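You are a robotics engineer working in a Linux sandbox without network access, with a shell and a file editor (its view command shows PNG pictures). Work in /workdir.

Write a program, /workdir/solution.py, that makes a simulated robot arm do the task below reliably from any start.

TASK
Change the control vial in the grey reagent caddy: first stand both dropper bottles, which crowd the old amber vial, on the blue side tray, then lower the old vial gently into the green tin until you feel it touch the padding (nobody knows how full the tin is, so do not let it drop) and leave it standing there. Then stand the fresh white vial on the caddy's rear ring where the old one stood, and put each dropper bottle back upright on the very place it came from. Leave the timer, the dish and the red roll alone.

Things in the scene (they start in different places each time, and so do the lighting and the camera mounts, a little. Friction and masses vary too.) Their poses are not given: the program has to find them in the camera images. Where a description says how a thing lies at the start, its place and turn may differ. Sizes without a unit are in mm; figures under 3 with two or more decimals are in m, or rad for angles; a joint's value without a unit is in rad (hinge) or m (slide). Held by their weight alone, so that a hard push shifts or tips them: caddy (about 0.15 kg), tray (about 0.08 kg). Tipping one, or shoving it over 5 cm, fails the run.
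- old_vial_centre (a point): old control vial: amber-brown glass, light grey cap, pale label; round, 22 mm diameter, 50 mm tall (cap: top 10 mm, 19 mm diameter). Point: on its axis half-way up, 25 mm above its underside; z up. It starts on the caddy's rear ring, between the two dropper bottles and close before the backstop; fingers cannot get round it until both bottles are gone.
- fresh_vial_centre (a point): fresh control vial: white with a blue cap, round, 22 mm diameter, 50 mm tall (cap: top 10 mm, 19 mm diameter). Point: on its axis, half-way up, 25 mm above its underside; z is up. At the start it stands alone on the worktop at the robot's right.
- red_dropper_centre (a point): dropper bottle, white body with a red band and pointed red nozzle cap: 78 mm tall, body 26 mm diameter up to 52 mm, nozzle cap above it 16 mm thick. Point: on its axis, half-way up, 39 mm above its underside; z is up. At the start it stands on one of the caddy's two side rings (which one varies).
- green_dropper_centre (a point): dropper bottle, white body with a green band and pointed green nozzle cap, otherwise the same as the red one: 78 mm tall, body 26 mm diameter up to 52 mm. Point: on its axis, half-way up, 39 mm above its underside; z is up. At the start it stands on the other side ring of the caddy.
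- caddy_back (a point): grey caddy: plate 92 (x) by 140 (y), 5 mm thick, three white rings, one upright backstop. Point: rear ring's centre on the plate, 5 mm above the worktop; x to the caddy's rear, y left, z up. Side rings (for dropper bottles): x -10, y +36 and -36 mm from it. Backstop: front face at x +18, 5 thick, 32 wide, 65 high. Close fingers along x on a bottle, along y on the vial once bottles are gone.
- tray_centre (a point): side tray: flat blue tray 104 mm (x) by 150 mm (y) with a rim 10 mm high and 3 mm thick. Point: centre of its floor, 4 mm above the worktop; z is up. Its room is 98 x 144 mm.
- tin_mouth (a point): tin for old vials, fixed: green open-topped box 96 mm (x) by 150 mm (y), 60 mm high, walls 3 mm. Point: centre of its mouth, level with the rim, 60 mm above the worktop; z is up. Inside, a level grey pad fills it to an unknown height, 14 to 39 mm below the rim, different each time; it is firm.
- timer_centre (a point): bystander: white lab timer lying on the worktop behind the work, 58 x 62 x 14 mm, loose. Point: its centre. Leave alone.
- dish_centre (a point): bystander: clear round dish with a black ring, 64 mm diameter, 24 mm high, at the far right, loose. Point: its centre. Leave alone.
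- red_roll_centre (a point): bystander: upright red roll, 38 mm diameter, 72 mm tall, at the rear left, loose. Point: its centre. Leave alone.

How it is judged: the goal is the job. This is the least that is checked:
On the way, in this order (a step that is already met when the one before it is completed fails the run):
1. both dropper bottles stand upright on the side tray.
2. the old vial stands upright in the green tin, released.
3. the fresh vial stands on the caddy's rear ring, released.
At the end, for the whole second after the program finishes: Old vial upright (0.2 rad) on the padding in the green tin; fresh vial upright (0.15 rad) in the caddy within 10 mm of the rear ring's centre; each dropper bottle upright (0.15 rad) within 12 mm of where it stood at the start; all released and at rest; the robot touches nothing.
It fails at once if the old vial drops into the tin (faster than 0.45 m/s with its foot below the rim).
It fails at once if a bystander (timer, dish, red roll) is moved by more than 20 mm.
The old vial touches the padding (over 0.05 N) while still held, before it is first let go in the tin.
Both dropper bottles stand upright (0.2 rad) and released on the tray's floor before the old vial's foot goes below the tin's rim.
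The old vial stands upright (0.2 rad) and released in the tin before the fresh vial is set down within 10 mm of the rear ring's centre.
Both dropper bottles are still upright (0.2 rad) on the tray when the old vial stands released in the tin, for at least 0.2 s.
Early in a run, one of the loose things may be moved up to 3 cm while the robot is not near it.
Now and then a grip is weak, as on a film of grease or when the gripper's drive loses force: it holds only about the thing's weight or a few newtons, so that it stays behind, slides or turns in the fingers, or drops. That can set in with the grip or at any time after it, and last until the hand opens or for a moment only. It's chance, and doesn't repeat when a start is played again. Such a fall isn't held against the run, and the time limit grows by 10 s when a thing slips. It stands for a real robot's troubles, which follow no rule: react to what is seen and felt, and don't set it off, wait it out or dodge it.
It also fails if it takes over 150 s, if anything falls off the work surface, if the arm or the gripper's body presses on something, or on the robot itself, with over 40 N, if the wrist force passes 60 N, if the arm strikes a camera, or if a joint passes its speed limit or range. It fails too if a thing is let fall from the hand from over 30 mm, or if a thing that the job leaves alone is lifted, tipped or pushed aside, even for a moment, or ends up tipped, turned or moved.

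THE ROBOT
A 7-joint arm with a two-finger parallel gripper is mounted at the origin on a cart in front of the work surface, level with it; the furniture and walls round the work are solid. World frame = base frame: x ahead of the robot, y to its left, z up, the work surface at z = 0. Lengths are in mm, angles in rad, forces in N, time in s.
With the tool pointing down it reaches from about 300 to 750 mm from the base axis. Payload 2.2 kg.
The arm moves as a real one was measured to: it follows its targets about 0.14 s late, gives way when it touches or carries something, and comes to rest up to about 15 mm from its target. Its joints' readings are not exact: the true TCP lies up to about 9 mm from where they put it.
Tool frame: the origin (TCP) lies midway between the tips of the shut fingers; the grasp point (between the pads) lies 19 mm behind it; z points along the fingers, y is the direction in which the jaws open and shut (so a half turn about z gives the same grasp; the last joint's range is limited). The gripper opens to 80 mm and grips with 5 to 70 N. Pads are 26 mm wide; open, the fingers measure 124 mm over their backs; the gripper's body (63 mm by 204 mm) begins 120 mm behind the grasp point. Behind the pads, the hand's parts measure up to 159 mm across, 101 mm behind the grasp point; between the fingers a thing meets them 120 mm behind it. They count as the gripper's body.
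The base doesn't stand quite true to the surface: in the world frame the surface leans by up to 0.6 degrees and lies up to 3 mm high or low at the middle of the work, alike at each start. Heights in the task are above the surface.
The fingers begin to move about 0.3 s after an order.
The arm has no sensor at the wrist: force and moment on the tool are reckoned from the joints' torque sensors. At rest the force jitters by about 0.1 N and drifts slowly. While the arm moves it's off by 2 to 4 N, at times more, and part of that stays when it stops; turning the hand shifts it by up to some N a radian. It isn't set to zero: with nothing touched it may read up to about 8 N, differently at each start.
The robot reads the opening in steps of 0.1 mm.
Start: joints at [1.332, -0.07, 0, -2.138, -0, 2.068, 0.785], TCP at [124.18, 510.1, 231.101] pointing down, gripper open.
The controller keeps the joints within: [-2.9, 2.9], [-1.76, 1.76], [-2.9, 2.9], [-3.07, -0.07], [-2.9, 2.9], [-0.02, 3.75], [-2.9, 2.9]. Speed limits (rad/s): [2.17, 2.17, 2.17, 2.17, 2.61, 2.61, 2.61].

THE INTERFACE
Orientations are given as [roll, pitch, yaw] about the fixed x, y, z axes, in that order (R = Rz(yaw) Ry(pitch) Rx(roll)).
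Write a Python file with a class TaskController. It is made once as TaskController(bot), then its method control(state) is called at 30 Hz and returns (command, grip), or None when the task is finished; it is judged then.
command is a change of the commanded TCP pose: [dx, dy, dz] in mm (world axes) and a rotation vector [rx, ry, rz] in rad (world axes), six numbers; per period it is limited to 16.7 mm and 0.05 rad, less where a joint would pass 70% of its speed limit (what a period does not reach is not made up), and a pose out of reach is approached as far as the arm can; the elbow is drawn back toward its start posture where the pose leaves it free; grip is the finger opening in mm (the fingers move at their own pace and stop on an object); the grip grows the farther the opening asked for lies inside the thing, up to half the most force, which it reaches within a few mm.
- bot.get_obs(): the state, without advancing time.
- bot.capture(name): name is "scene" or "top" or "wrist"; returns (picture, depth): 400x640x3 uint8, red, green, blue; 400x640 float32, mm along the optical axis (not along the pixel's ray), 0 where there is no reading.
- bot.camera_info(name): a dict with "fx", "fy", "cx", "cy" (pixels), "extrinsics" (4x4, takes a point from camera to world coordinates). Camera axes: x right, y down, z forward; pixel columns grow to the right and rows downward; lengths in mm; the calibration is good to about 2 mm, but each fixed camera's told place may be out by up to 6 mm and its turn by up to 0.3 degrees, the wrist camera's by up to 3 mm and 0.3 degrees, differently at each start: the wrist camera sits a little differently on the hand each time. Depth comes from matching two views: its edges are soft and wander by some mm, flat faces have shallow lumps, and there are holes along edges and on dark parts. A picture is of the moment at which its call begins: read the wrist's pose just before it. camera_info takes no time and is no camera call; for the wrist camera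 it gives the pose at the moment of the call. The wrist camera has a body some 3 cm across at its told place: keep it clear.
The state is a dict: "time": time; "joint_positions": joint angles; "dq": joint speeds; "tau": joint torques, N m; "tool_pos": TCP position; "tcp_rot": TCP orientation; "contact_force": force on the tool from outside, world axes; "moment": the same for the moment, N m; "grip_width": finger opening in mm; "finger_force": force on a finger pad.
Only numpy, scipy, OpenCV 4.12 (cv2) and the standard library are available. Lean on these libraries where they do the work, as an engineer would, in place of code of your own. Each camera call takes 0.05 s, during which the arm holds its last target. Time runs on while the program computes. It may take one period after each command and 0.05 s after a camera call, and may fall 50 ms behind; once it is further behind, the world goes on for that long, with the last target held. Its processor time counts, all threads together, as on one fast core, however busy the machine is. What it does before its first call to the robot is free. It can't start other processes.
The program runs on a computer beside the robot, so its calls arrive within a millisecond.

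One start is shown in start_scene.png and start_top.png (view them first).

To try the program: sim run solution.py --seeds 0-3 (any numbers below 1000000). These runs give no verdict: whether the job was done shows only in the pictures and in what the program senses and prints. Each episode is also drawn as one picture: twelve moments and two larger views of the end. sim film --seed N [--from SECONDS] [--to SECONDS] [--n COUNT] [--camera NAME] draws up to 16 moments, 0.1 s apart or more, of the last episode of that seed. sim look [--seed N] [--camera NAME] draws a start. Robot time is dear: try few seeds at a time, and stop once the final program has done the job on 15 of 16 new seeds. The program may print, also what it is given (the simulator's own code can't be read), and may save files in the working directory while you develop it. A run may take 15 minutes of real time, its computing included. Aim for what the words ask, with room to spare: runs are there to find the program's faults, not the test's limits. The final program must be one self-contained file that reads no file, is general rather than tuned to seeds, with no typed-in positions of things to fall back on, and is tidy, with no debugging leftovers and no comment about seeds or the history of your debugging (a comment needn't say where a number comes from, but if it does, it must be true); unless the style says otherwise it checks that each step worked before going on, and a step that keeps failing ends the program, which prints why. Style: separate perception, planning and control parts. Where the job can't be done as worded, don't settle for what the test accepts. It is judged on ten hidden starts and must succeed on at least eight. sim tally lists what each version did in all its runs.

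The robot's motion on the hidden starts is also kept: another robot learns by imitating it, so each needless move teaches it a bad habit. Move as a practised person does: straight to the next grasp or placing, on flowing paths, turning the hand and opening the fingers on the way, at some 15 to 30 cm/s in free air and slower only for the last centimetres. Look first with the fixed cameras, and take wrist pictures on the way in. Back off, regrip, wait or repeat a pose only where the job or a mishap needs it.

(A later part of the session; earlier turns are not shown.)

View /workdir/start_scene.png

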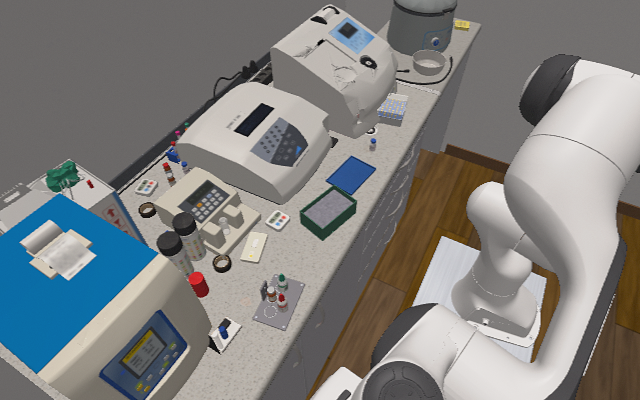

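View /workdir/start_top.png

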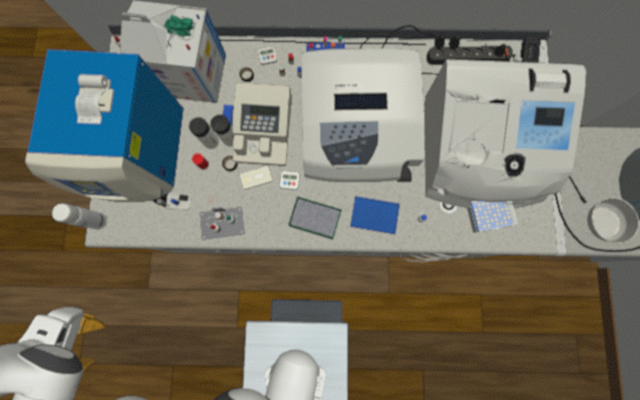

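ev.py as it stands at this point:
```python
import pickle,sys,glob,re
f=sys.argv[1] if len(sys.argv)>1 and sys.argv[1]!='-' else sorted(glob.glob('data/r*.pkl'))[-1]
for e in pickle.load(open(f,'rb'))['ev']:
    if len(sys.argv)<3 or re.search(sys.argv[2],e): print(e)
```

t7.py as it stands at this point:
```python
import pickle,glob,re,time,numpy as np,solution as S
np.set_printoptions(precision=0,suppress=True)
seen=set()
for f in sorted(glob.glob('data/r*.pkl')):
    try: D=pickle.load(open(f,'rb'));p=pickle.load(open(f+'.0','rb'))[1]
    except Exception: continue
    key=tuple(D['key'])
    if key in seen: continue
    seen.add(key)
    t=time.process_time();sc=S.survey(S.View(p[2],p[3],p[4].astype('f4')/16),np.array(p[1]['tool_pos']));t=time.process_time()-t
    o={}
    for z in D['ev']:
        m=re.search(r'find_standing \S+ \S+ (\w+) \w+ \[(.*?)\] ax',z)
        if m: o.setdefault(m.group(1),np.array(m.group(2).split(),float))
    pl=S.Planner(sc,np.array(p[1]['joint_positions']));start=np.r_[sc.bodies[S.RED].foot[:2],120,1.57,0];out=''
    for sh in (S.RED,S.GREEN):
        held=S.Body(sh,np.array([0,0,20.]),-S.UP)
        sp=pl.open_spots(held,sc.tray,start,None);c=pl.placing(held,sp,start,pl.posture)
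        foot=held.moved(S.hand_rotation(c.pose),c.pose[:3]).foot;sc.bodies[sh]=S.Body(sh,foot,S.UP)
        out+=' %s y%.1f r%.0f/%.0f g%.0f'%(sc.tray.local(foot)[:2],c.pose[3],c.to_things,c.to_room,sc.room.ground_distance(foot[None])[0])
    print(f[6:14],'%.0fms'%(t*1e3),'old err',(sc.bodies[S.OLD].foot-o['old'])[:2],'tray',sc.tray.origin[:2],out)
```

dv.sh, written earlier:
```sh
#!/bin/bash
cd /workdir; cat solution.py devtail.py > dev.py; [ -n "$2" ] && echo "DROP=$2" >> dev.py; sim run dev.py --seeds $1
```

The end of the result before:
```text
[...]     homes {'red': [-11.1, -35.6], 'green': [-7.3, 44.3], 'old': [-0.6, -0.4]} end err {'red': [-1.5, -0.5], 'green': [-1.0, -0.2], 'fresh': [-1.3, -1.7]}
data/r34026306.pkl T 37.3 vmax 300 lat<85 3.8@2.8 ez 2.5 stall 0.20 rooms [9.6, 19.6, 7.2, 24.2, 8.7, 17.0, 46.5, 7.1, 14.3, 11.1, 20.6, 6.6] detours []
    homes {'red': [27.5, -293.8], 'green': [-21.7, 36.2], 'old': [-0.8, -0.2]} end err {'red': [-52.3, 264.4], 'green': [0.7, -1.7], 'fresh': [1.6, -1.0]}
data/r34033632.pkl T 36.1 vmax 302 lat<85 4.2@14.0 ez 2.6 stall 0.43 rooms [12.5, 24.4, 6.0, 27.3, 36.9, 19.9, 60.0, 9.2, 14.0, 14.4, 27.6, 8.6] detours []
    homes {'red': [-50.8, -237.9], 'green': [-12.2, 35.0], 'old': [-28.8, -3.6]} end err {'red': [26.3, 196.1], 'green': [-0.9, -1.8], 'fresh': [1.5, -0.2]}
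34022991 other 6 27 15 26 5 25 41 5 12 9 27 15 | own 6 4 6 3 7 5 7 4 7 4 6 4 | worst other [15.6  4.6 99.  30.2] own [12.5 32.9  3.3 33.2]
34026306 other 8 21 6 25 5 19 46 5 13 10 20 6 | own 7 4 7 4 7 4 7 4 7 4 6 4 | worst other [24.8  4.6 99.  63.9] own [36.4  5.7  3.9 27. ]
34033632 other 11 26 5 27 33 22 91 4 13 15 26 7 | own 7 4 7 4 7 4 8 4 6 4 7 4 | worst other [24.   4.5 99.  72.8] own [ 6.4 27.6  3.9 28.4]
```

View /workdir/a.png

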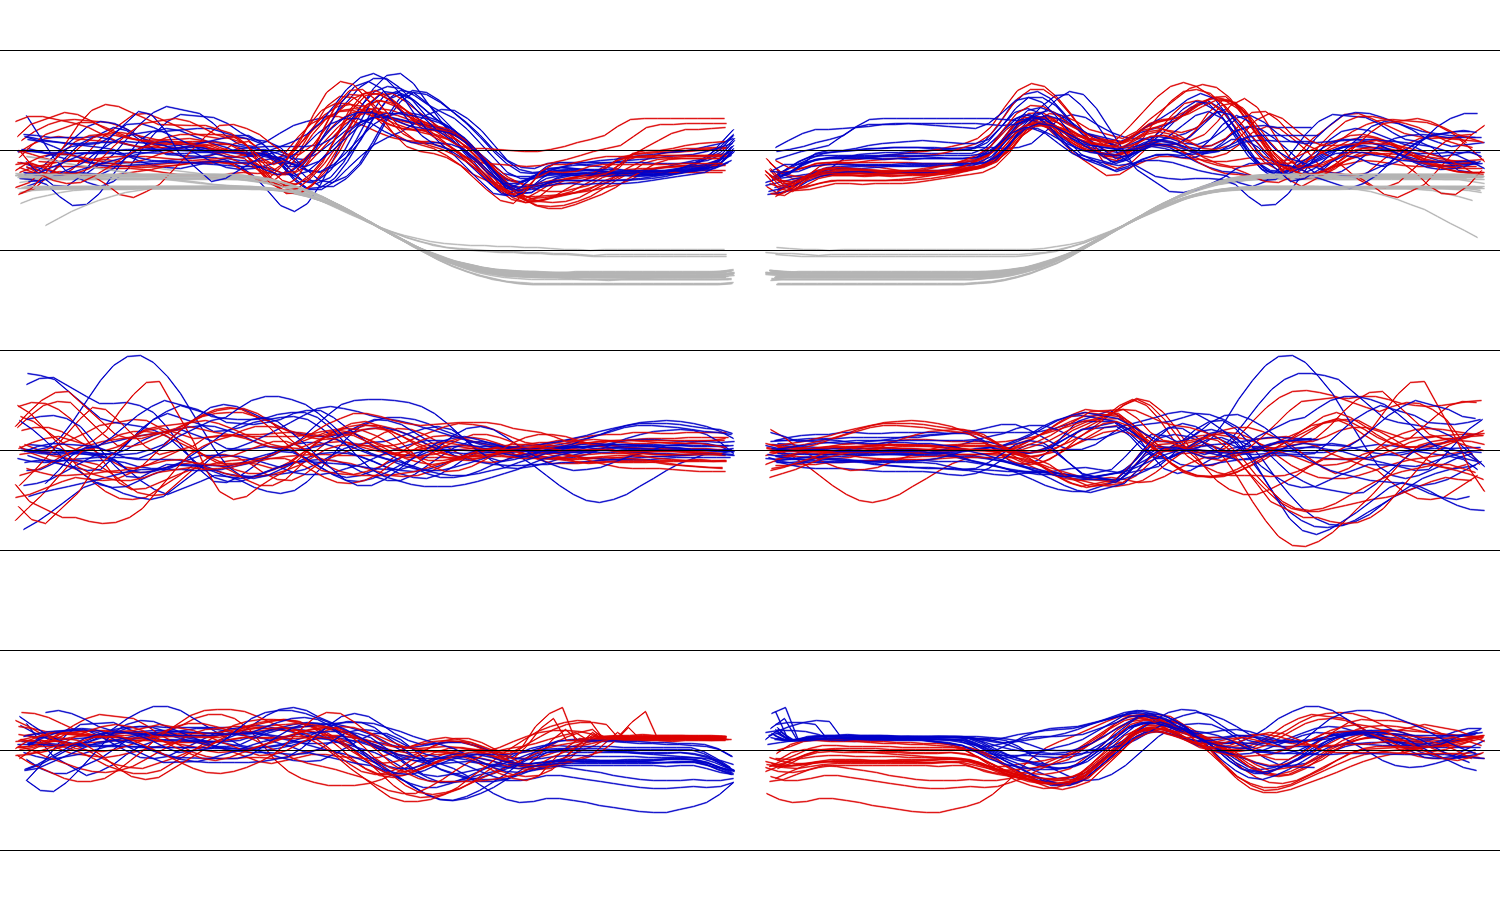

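```bash
cd /workdir && for f in $(ls data/r*.pkl | tail -3); do python3 ev.py $f 'stop_on|\(96, 150\)|old vial \[.*loc' | awk '$1>13.5 && $1<21' | cut -c1-110; echo; done
./dv.sh 22 "None
_os=Planner.open_spots; _mk=Room.mark_taken; _M=[]
Room.mark_taken=lambda s,p:(_M.append(1),_mk(s,p))
Planner.open_spots=lambda s,h,site,st,pl: _os(s,h,site,st,pl) if _M else [(site.on_floor((4,22)),0)]
TMAX=22"; python3 ev.py - | awk '$1>7 && $1<14' | cut -c1-130
```

```text
13.52 find_standing #16 12ms old vial [460.9  65.2   3. ] ax 0.00 0.00 1.00 d=[-0.2 -0.5  0.1] loc=[-0.7 -0.5 
14.03 find_standing #17 7ms old vial [461.7  65.3   3.3] ax 0.00 0.00 1.00 d=[ 0.3  0.5 -0.2] loc=[-0.4  0.1  
16.42 refine_site #19 25ms (96, 150) [478.9 229.9   0.3] -0.180 29.8
16.57 refine_site #20 14ms (96, 150) [478.9 229.9   0.6] -0.184 29.9
17.57 stop_on_contact 0ms pos [474.  229.6  45.6] push 4.1
18.33 find_standing #21 11ms old vial [479. 229.  30.] ax 0.00 0.00 1.00 d=[ 0.8 -0.2  0.8] loc=[ -0.1 164.6  

13.80 find_standing #17 15ms old vial [513.5 200.4   5.3] ax 0.00 0.00 1.00 d=[ 0.1  1.  -0.1] loc=[-0.8  0.2 
14.28 find_standing #18 8ms old vial [514.  200.3   5.5] ax 0.00 0.00 1.00 d=[0.5 0.2 0.1] loc=[-0.4  0.5  4.5
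17.47 refine_site #22 25ms (96, 150) [ 478.2 -277.1    0.4] 0.263 29.7
17.78 refine_site #23 15ms (96, 150) [ 477.6 -278.9   -0. ] 0.268 29.5
18.82 stop_on_contact 0ms pos [ 475.4 -277.5   44. ] push 10.4
19.58 find_standing #24 15ms old vial [ 478.8 -279.3   28. ] ax 0.00 0.00 1.00 d=[ 0.7 -1.   0.3] loc=[  99.2 

16.38 refine_site #20 27ms (96, 150) [ 500.7 -217.     1. ] -0.210 34.8
16.69 refine_site #21 14ms (96, 150) [ 501.1 -218.1    0.9] -0.205 34.8
17.69 stop_on_contact 0ms pos [ 497.  -218.6   50.7] push 12.0
18.46 find_standing #22 8ms old vial [ 502.3 -218.5   34.8] ax 0.00 0.00 1.00 d=[ 0.4 -0.5  0.7] loc=[ -20.7 -

seed 22: ran (23.32 s, 0.12 s of it while the program computed)
  peaks (forces smoothed over 0.04 s; joint_speed as a share of its limit): {'wrist_N': 21.77, 'joint_speed': 0.56}
  printed:
    9.6 s, red bottle: something is in the way, trying again
    /workdir/data/r34082670.pkl
seed 22 drawn, picture: /workdir/pics/film_66_22.png
1 run
8.98 find_in_hand #8 15ms red bottle [ 0.3  0.  18.1] ax -0.01 0.00 -1.00 | red bottle [-0.1  0.  18.4] ax 0.00 0.00 -1.00
9.07 refine_site #8 12ms (104, 150) [496.2 332.1   2.3] -0.268 4.0
9.07 placing 3ms [505.8 352.2  24.7] yaw 3.89 pitch -0.00 room 13.5 (14)
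9.07 descent 4ms delay 0.00 before arrival 0.45
9.60 stop_on_contact 0ms pos [507.8 354.5  48.1] push 34.4
9.63 find_in_hand #9 23ms red bottle [ 0.4  0.  17. ] ax -0.00 0.00 -1.00 | red bottle [-0.   0.  18.4] ax 0.00 0.00 -1.00
10.02 open_spots 9ms 
10.02 placing 7ms [469.3 339.6  24.7] yaw 3.89 pitch -0.00 room 12.4 (32)
10.02 route 15ms n=3 delay 0.30 T 0.53 [-73.4 -52.1   0.    0.    0. ]
10.05 find_in_hand #10 16ms red bottle [ 0.4  0.  17.2] ax -0.00 0.00 -1.00 | red bottle [ 0.1  0.  18.4] ax 0.00 0.00 -1.00
10.13 refine_site #10 15ms (104, 150) [496.1 331.7   2.1] -0.272 4.0
10.13 open_spots 11ms 
10.13 placing 3ms [469.2 339.3  24.5] yaw 3.89 pitch -0.00 room 12.4 (33)
10.13 descent 4ms delay 0.93 before arrival 0.59
12.17 stop_on_contact 0ms pos [470.1 339.7  23.3] push 11.6
12.93 find_standing #11 11ms red bottle [470.3 340.1   5.8] ax 0.00 0.00 1.00 d=[0.4 0.6 0.9] loc=[  8.7 538.7   6.6]
12.93 grasp 8ms [ 496.9 -158.5   24.6] yaw 1.53 pitch 0.00 room 5.1 (51)
12.93 route 0ms n=1 delay 0.00 T 2.64
```

```bash
cd /workdir && python3 -m pyflakes solution.py; awk 'length>120{print FNR": "length}' solution.py; grep -n -i "seed\|debug\|todo" solution.py; sed -n 396,465p solution.py; md5sum solution.py; sim run solution.py --seeds 100-103
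```

```text
def survey(view, tcp):
    """The scene as a fixed camera shows it, good to about a centimetre."""
    points, hsv = view.patch()
    above = points[:, 2] > -30
    points, hsv = points[above], hsv[above]
    arm = np.outer(np.clip(points[:, :2] @ tcp[:2] / (tcp[:2] @ tcp[:2]), 0, 1), tcp[:2])
    free = np.linalg.norm(points[:, :2] - arm, axis=1) > 220
    points, hsv = points[free], hsv[free]
    reachable = np.hypot(*points[:, :2].T) < REACH
    plane = worktop_plane(points[reachable], np.zeros(2), 7)
    if plane is None:
        raise Failure("no worktop in view")
    room = np.column_stack([points[:, :2], points[:, 2] - plane[0] - points[:, :2] @ plane[1:]])
    blue = has_colour(hsv, "blue")
    work, heights, hsv = room[reachable], room[reachable, 2], hsv[reachable]
    bare = (abs(heights) < 10) & (hsv[:, 1] < 70)
    yaws = np.arange(-0.6, 0.61, 0.06)

    def locate(name, members, size, floor):
        if members.sum() < 60:
            raise Failure(f"the {name} is not in view")
        centre = np.median(work[members], axis=0)
        place, yaw, _ = fit_rectangle(work, 1.0 * members - bare, size, centre, yaws, 60)
        return Site(np.append(place, 0), yaw, size, floor)

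    def marks(colour, low, high):
        """Size and place of each small spot of a colour at the given height, outside the tin."""
        found = []
        for blob in view.blobs(has_colour(view.hsv, colour)):
            top = blob[blob[:, 2] >= np.median(blob[:, 2])].mean(0)
            if len(blob) > 70 or not 0 < top[2] < 120 or np.ptp(blob[:, :2], axis=0).max() > 45:
                continue
            if (low < top[2] - plane @ [1, *top[:2]] < high and np.hypot(*top[:2]) < REACH
                    and tin.outline_distance(top) > 7):
                found.append((len(blob), np.append(top[:2], 0)))
        return found

    tray = locate("tray", blue[reachable] & (abs(heights - 5) < 12), TRAY_SIZE, TRAY_FLOOR)
    raised = (heights > 14) & (heights < TIN_RIM + 10)
    green = has_colour(hsv, "green") & raised
    if not green.any():
        raise Failure("the tin is not in view")
    crowd = cKDTree(work[green, :2]).query_ball_point(work[green, :2], 150, return_length=True)
    rim = work[green][crowd > 0.6 * crowd.max()]
    around = cKDTree(rim[:, :2]).query(work[:, :2], distance_upper_bound=50)[0] < 50
    tin = locate("tin", raised & around, TIN_SIZE, np.mean(PAD_RANGE))

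    pairs = [(m + n, red, green) for (m, red), (n, green) in product(marks("red", 35, 95), marks("green", 35, 95))
             if 28 < gap(red, green) < 150]
    caps = [cap for cap in marks("blue", 22, 65) if cap[1][1] < 0 and tray.outline_distance(cap[1]) > 5]
    if not pairs or not caps:
        raise Failure("the dropper bottles or the fresh vial are not in view")
    _, red, green = max(pairs, key=lambda pair: pair[0])
    fresh = min(caps, key=lambda cap: gap(cap[1], (0, 0)))[1]
    caddy = Site((red + green) / 2 - [10, 0, 0], 0.0, CADDY_SIZE, CADDY_FLOOR)
    # The old vial's cap is the brightest thing near the bottles that is as high; the backstop is dark.
    capped = np.flatnonzero((abs(heights - 50) < 20) & (caddy.outline_distance(work) < 25)
                            & (tin.outline_distance(work) > 7))
    capped = [i for i in capped if min(gap(work[i], red), gap(work[i], green)) > 20]
    cap = work[sorted(capped, key=lambda i: hsv[i, 2])[-9:]]
    old = np.median(cap, axis=0) * [1, 1, 0] if len(cap) else caddy.on_floor(RING_ON_PLATE) * [1, 1, 0]
    bodies = {shape: Body(shape, foot + UP * CADDY_FLOOR, UP)
              for shape, foot in ((RED, red), (GREEN, green), (OLD, old))}
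    bodies[FRESH] = Body(FRESH, fresh, UP)
    known = ((caddy.outline_distance(room) < 25) | (tin.outline_distance(room) < 15)
             | blue & (tray.outline_distance(room) < 10) | (np.hypot(*(room - fresh)[:, :2].T) < 30))
    return Scene(caddy, tray, tin, bodies, Room(room[~known | (room[:, 2] > 100)]))


def refine_site(view, scene, site, spread):
1944d6eaf7b62520bab48fd2ff227b7e  solution.py
seed 100: ran (37.03 s, 0.13 s of it while the program computed)
  peaks (forces smoothed over 0.04 s; joint_speed as a share of its limit): {'wrist_N': 5.68, 'joint_speed': 0.47}
  printed:
    done after 35.7 s: everything stands in its place
seed 101: ran (40.64 s, 0.16 s of it while the program computed)
  peaks (forces smoothed over 0.04 s; joint_speed as a share of its limit): {'wrist_N': 5.9, 'joint_speed': 0.46}
  printed:
    done after 39.3 s: everything stands in its place
seed 102: ran (38.23 s, 0.12 s of it while the program computed)
  peaks (forces smoothed over 0.04 s; joint_speed as a share of its limit): {'wrist_N': 5.99, 'joint_speed': 0.47}
  printed:
    done after 36.9 s: everything stands in its place
seed 103: ran (41.64 s, 0.17 s of it while the program computed)
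  peaks (forces smoothed over 0.04 s; joint_speed as a share of its limit): {'wrist_N': 5.12, 'joint_speed': 0.63}
  printed:
    done after 40.3 s: everything stands in its place
seed 100 drawn, picture: /workdir/pics/film_70_100.png
seed 101 drawn, picture: /workdir/pics/film_70_101.png
seed 102 drawn, picture: /workdir/pics/film_70_102.png
seed 103 drawn, picture: /workdir/pics/film_70_103.png
4 run
```

```bash
cd /workdir && cat > ends.py <<'E'
import sys,glob,cv2,numpy as np,os
o=[]
for s in sys.argv[1:]:
    a=cv2.imread(max(glob.glob(f'pics/film_*_{s}.png'),key=os.path.getmtime))
    w=cv2.resize(a[775:1075,200:480],None,fx=1.3,fy=1.3);t=cv2.resize(a[830:1000,700:1130],(620,245),interpolation=cv2.INTER_CUBIC)
    im=np.zeros((390,984,3),'u1');im[:,:364]=w;im[70:315,364:]=t;cv2.putText(im,s,(380,40),0,1,(255,255,255),2);o.append(im)
cv2.imwrite('b.png',np.vstack([np.hstack(o[i:i+2]) for i in range(0,len(o),2)]))
E
python3 ends.py 100 101 102 103
```

View /workdir/b.png

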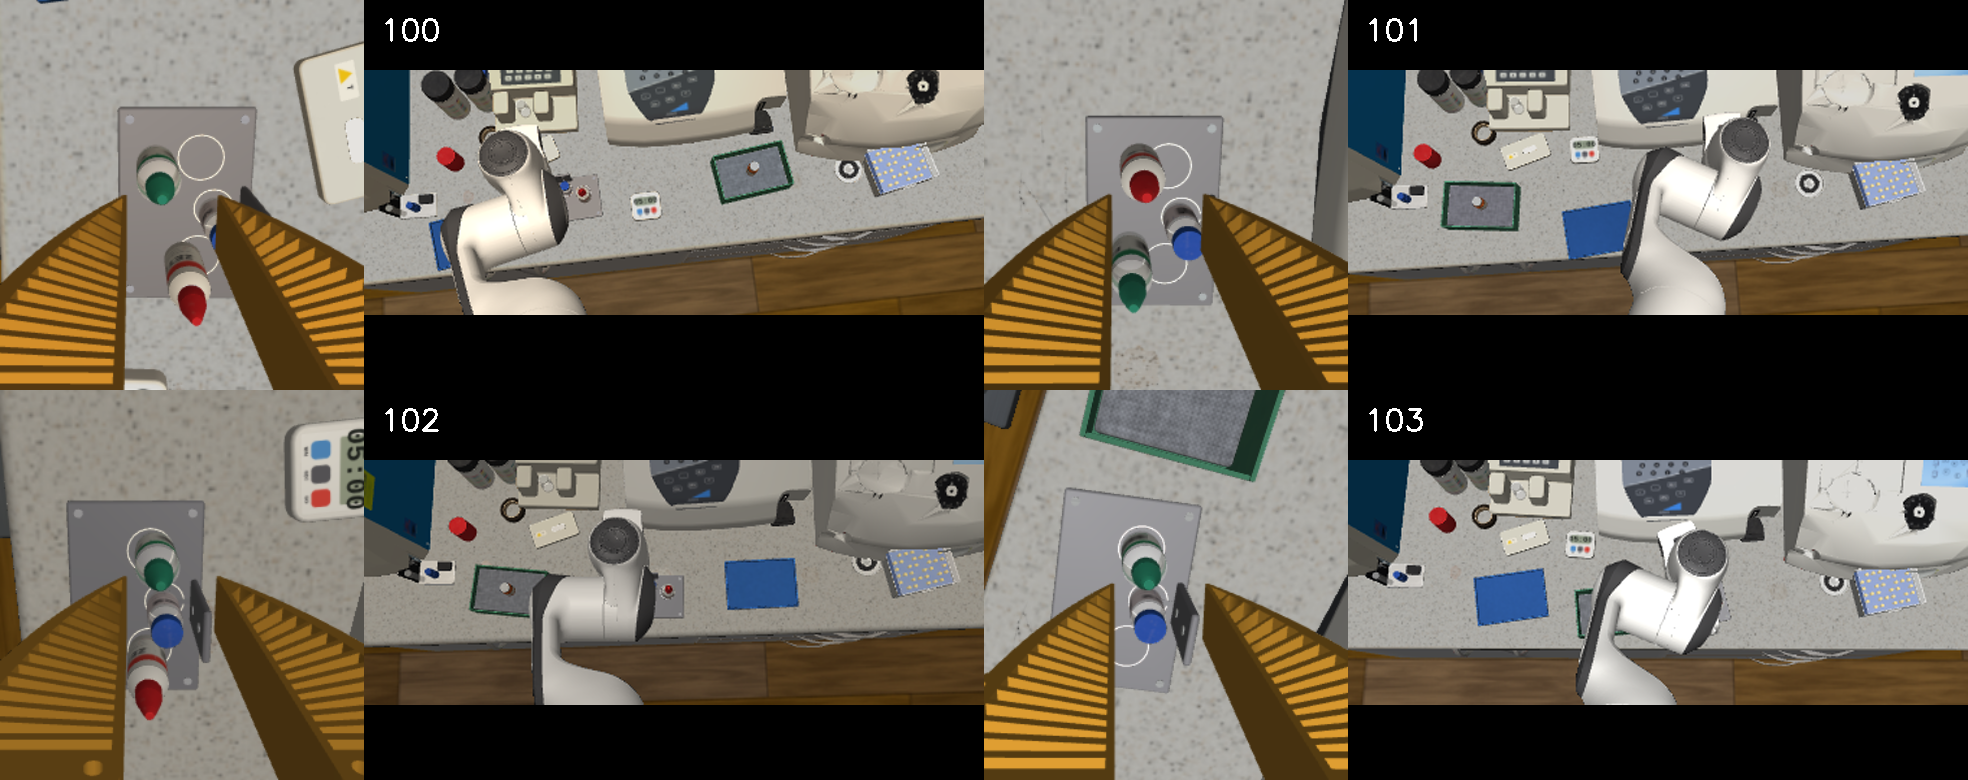

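```bash
cd /workdir && sim film --seed 103 --from 2 --to 40.5 --n 16 --camera wrist
```

```text
picture: /workdir/pics/part_11_103.png
```

View /workdir/pics/part_11_103.png

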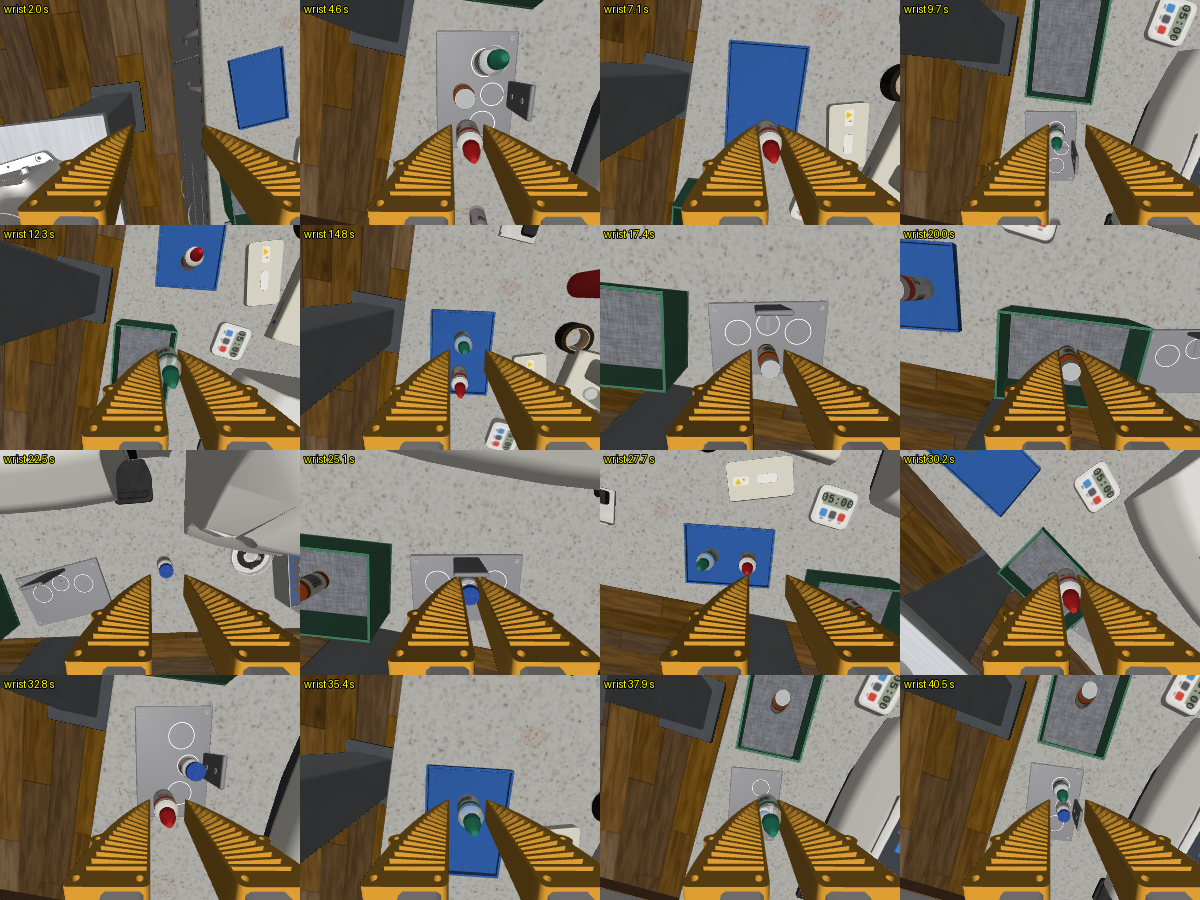

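```bash
cd /workdir && python3 - <<'E'
exec(open('ed.py').read())
rep("if min(gap(work[i], red), gap(work[i], green)) > 20]","if min(gap(work[i], other) for other in (red, green, fresh)) > 20]")
save()
E
python3 t7.py | cut -c1-40 | awk '{print $5,$6,$7}' | tr '\n' ' '; echo; md5sum solution.py; sim run solution.py --seeds 200-203 && sim run solution.py --seeds 204-207; python3 ends.py 200 201 202 203 204 205 206 207
```

View /workdir/b.png

```text
[-11. 8.] tray [-7. 10.] tray [-4. -4.] tray [-1. 6.] tray [-0. 6.] tray [-1. 5.] tray [-3. 4.] tray [-6. 0.] tray [1. 5.] tray [-11. 4.] tray [6. 7.] tray [-2. 10.] tray [4. 9.] tray [-9. 7.] tray [ 3. 10.] [-9. 8.] tray [-5. -2.] tray [-0. 9.] tray [-2. 13.] tray [-7. -2.] tray [ 4. 10.] [-3. -0.] tray [-6. 13.] tray [-3. 2.] tray [-5. 3.] tray [-2. 3.] tray [-6. 8.] tray [-8. 10.] tray 
3cce1562ea67b4a3cf513e1c5d3179ff  solution.py
seed 200: ran (36.19 s, 0.14 s of it while the program computed)
  peaks (forces smoothed over 0.04 s; joint_speed as a share of its limit): {'wrist_N': 5.19, 'joint_speed': 0.46}
  printed:
    done after 34.9 s: everything stands in its place
seed 201: ran (38.11 s, 0.16 s of it while the program computed)
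  peaks (forces smoothed over 0.04 s; joint_speed as a share of its limit): {'wrist_N': 5.44, 'joint_speed': 0.51}
  printed:
    done after 36.8 s: everything stands in its place
seed 202: ran (38.76 s, 0.16 s of it while the program computed)
  peaks (forces smoothed over 0.04 s; joint_speed as a share of its limit): {'wrist_N': 5.51, 'joint_speed': 0.49}
  printed:
    done after 37.5 s: everything stands in its place
seed 203: ran (38.32 s, 0.15 s of it while the program computed)
  peaks (forces smoothed over 0.04 s; joint_speed as a share of its limit): {'wrist_N': 6.25, 'joint_speed': 0.46}
  printed:
    done after 37.0 s: everything stands in its place
seed 200 drawn, picture: /workdir/pics/film_74_200.png
seed 201 drawn, picture: /workdir/pics/film_74_201.png
seed 202 drawn, picture: /workdir/pics/film_74_202.png
seed 203 drawn, picture: /workdir/pics/film_74_203.png
4 run
seed 204: ran (45.44 s, 0.17 s of it while the program computed)
  peaks (forces smoothed over 0.04 s; joint_speed as a share of its limit): {'wrist_N': 5.3, 'joint_speed': 0.46}
  printed:
    done after 44.1 s: everything stands in its place
seed 205: ran (39.6 s, 0.15 s of it while the program computed)
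  peaks (forces smoothed over 0.04 s; joint_speed as a share of its limit): {'wrist_N': 4.64, 'joint_speed': 0.47}
  printed:
    done after 38.3 s: everything stands in its place
seed 206: ran (1.72 s, 0.18 s of it while the program computed)
  peaks (forces smoothed over 0.04 s; joint_speed as a share of its limit): {'wrist_N': 0.03, 'joint_speed': 0.0}
  printed:
    stopped at 0.0 s: the dropper bottles or the fresh vial are not in view
seed 207: ran (37.8 s, 0.17 s of it while the program computed)
  peaks (forces smoothed over 0.04 s; joint_speed as a share of its limit): {'wrist_N': 5.53, 'joint_speed': 0.48}
  printed:
    done after 36.5 s: everything stands in its place
seed 204 drawn, picture: /workdir/pics/film_78_204.png
seed 205 drawn, picture: /workdir/pics/film_78_205.png
seed 206 drawn, picture: /workdir/pics/film_78_206.png
seed 207 drawn, picture: /workdir/pics/film_78_207.png
4 run
```

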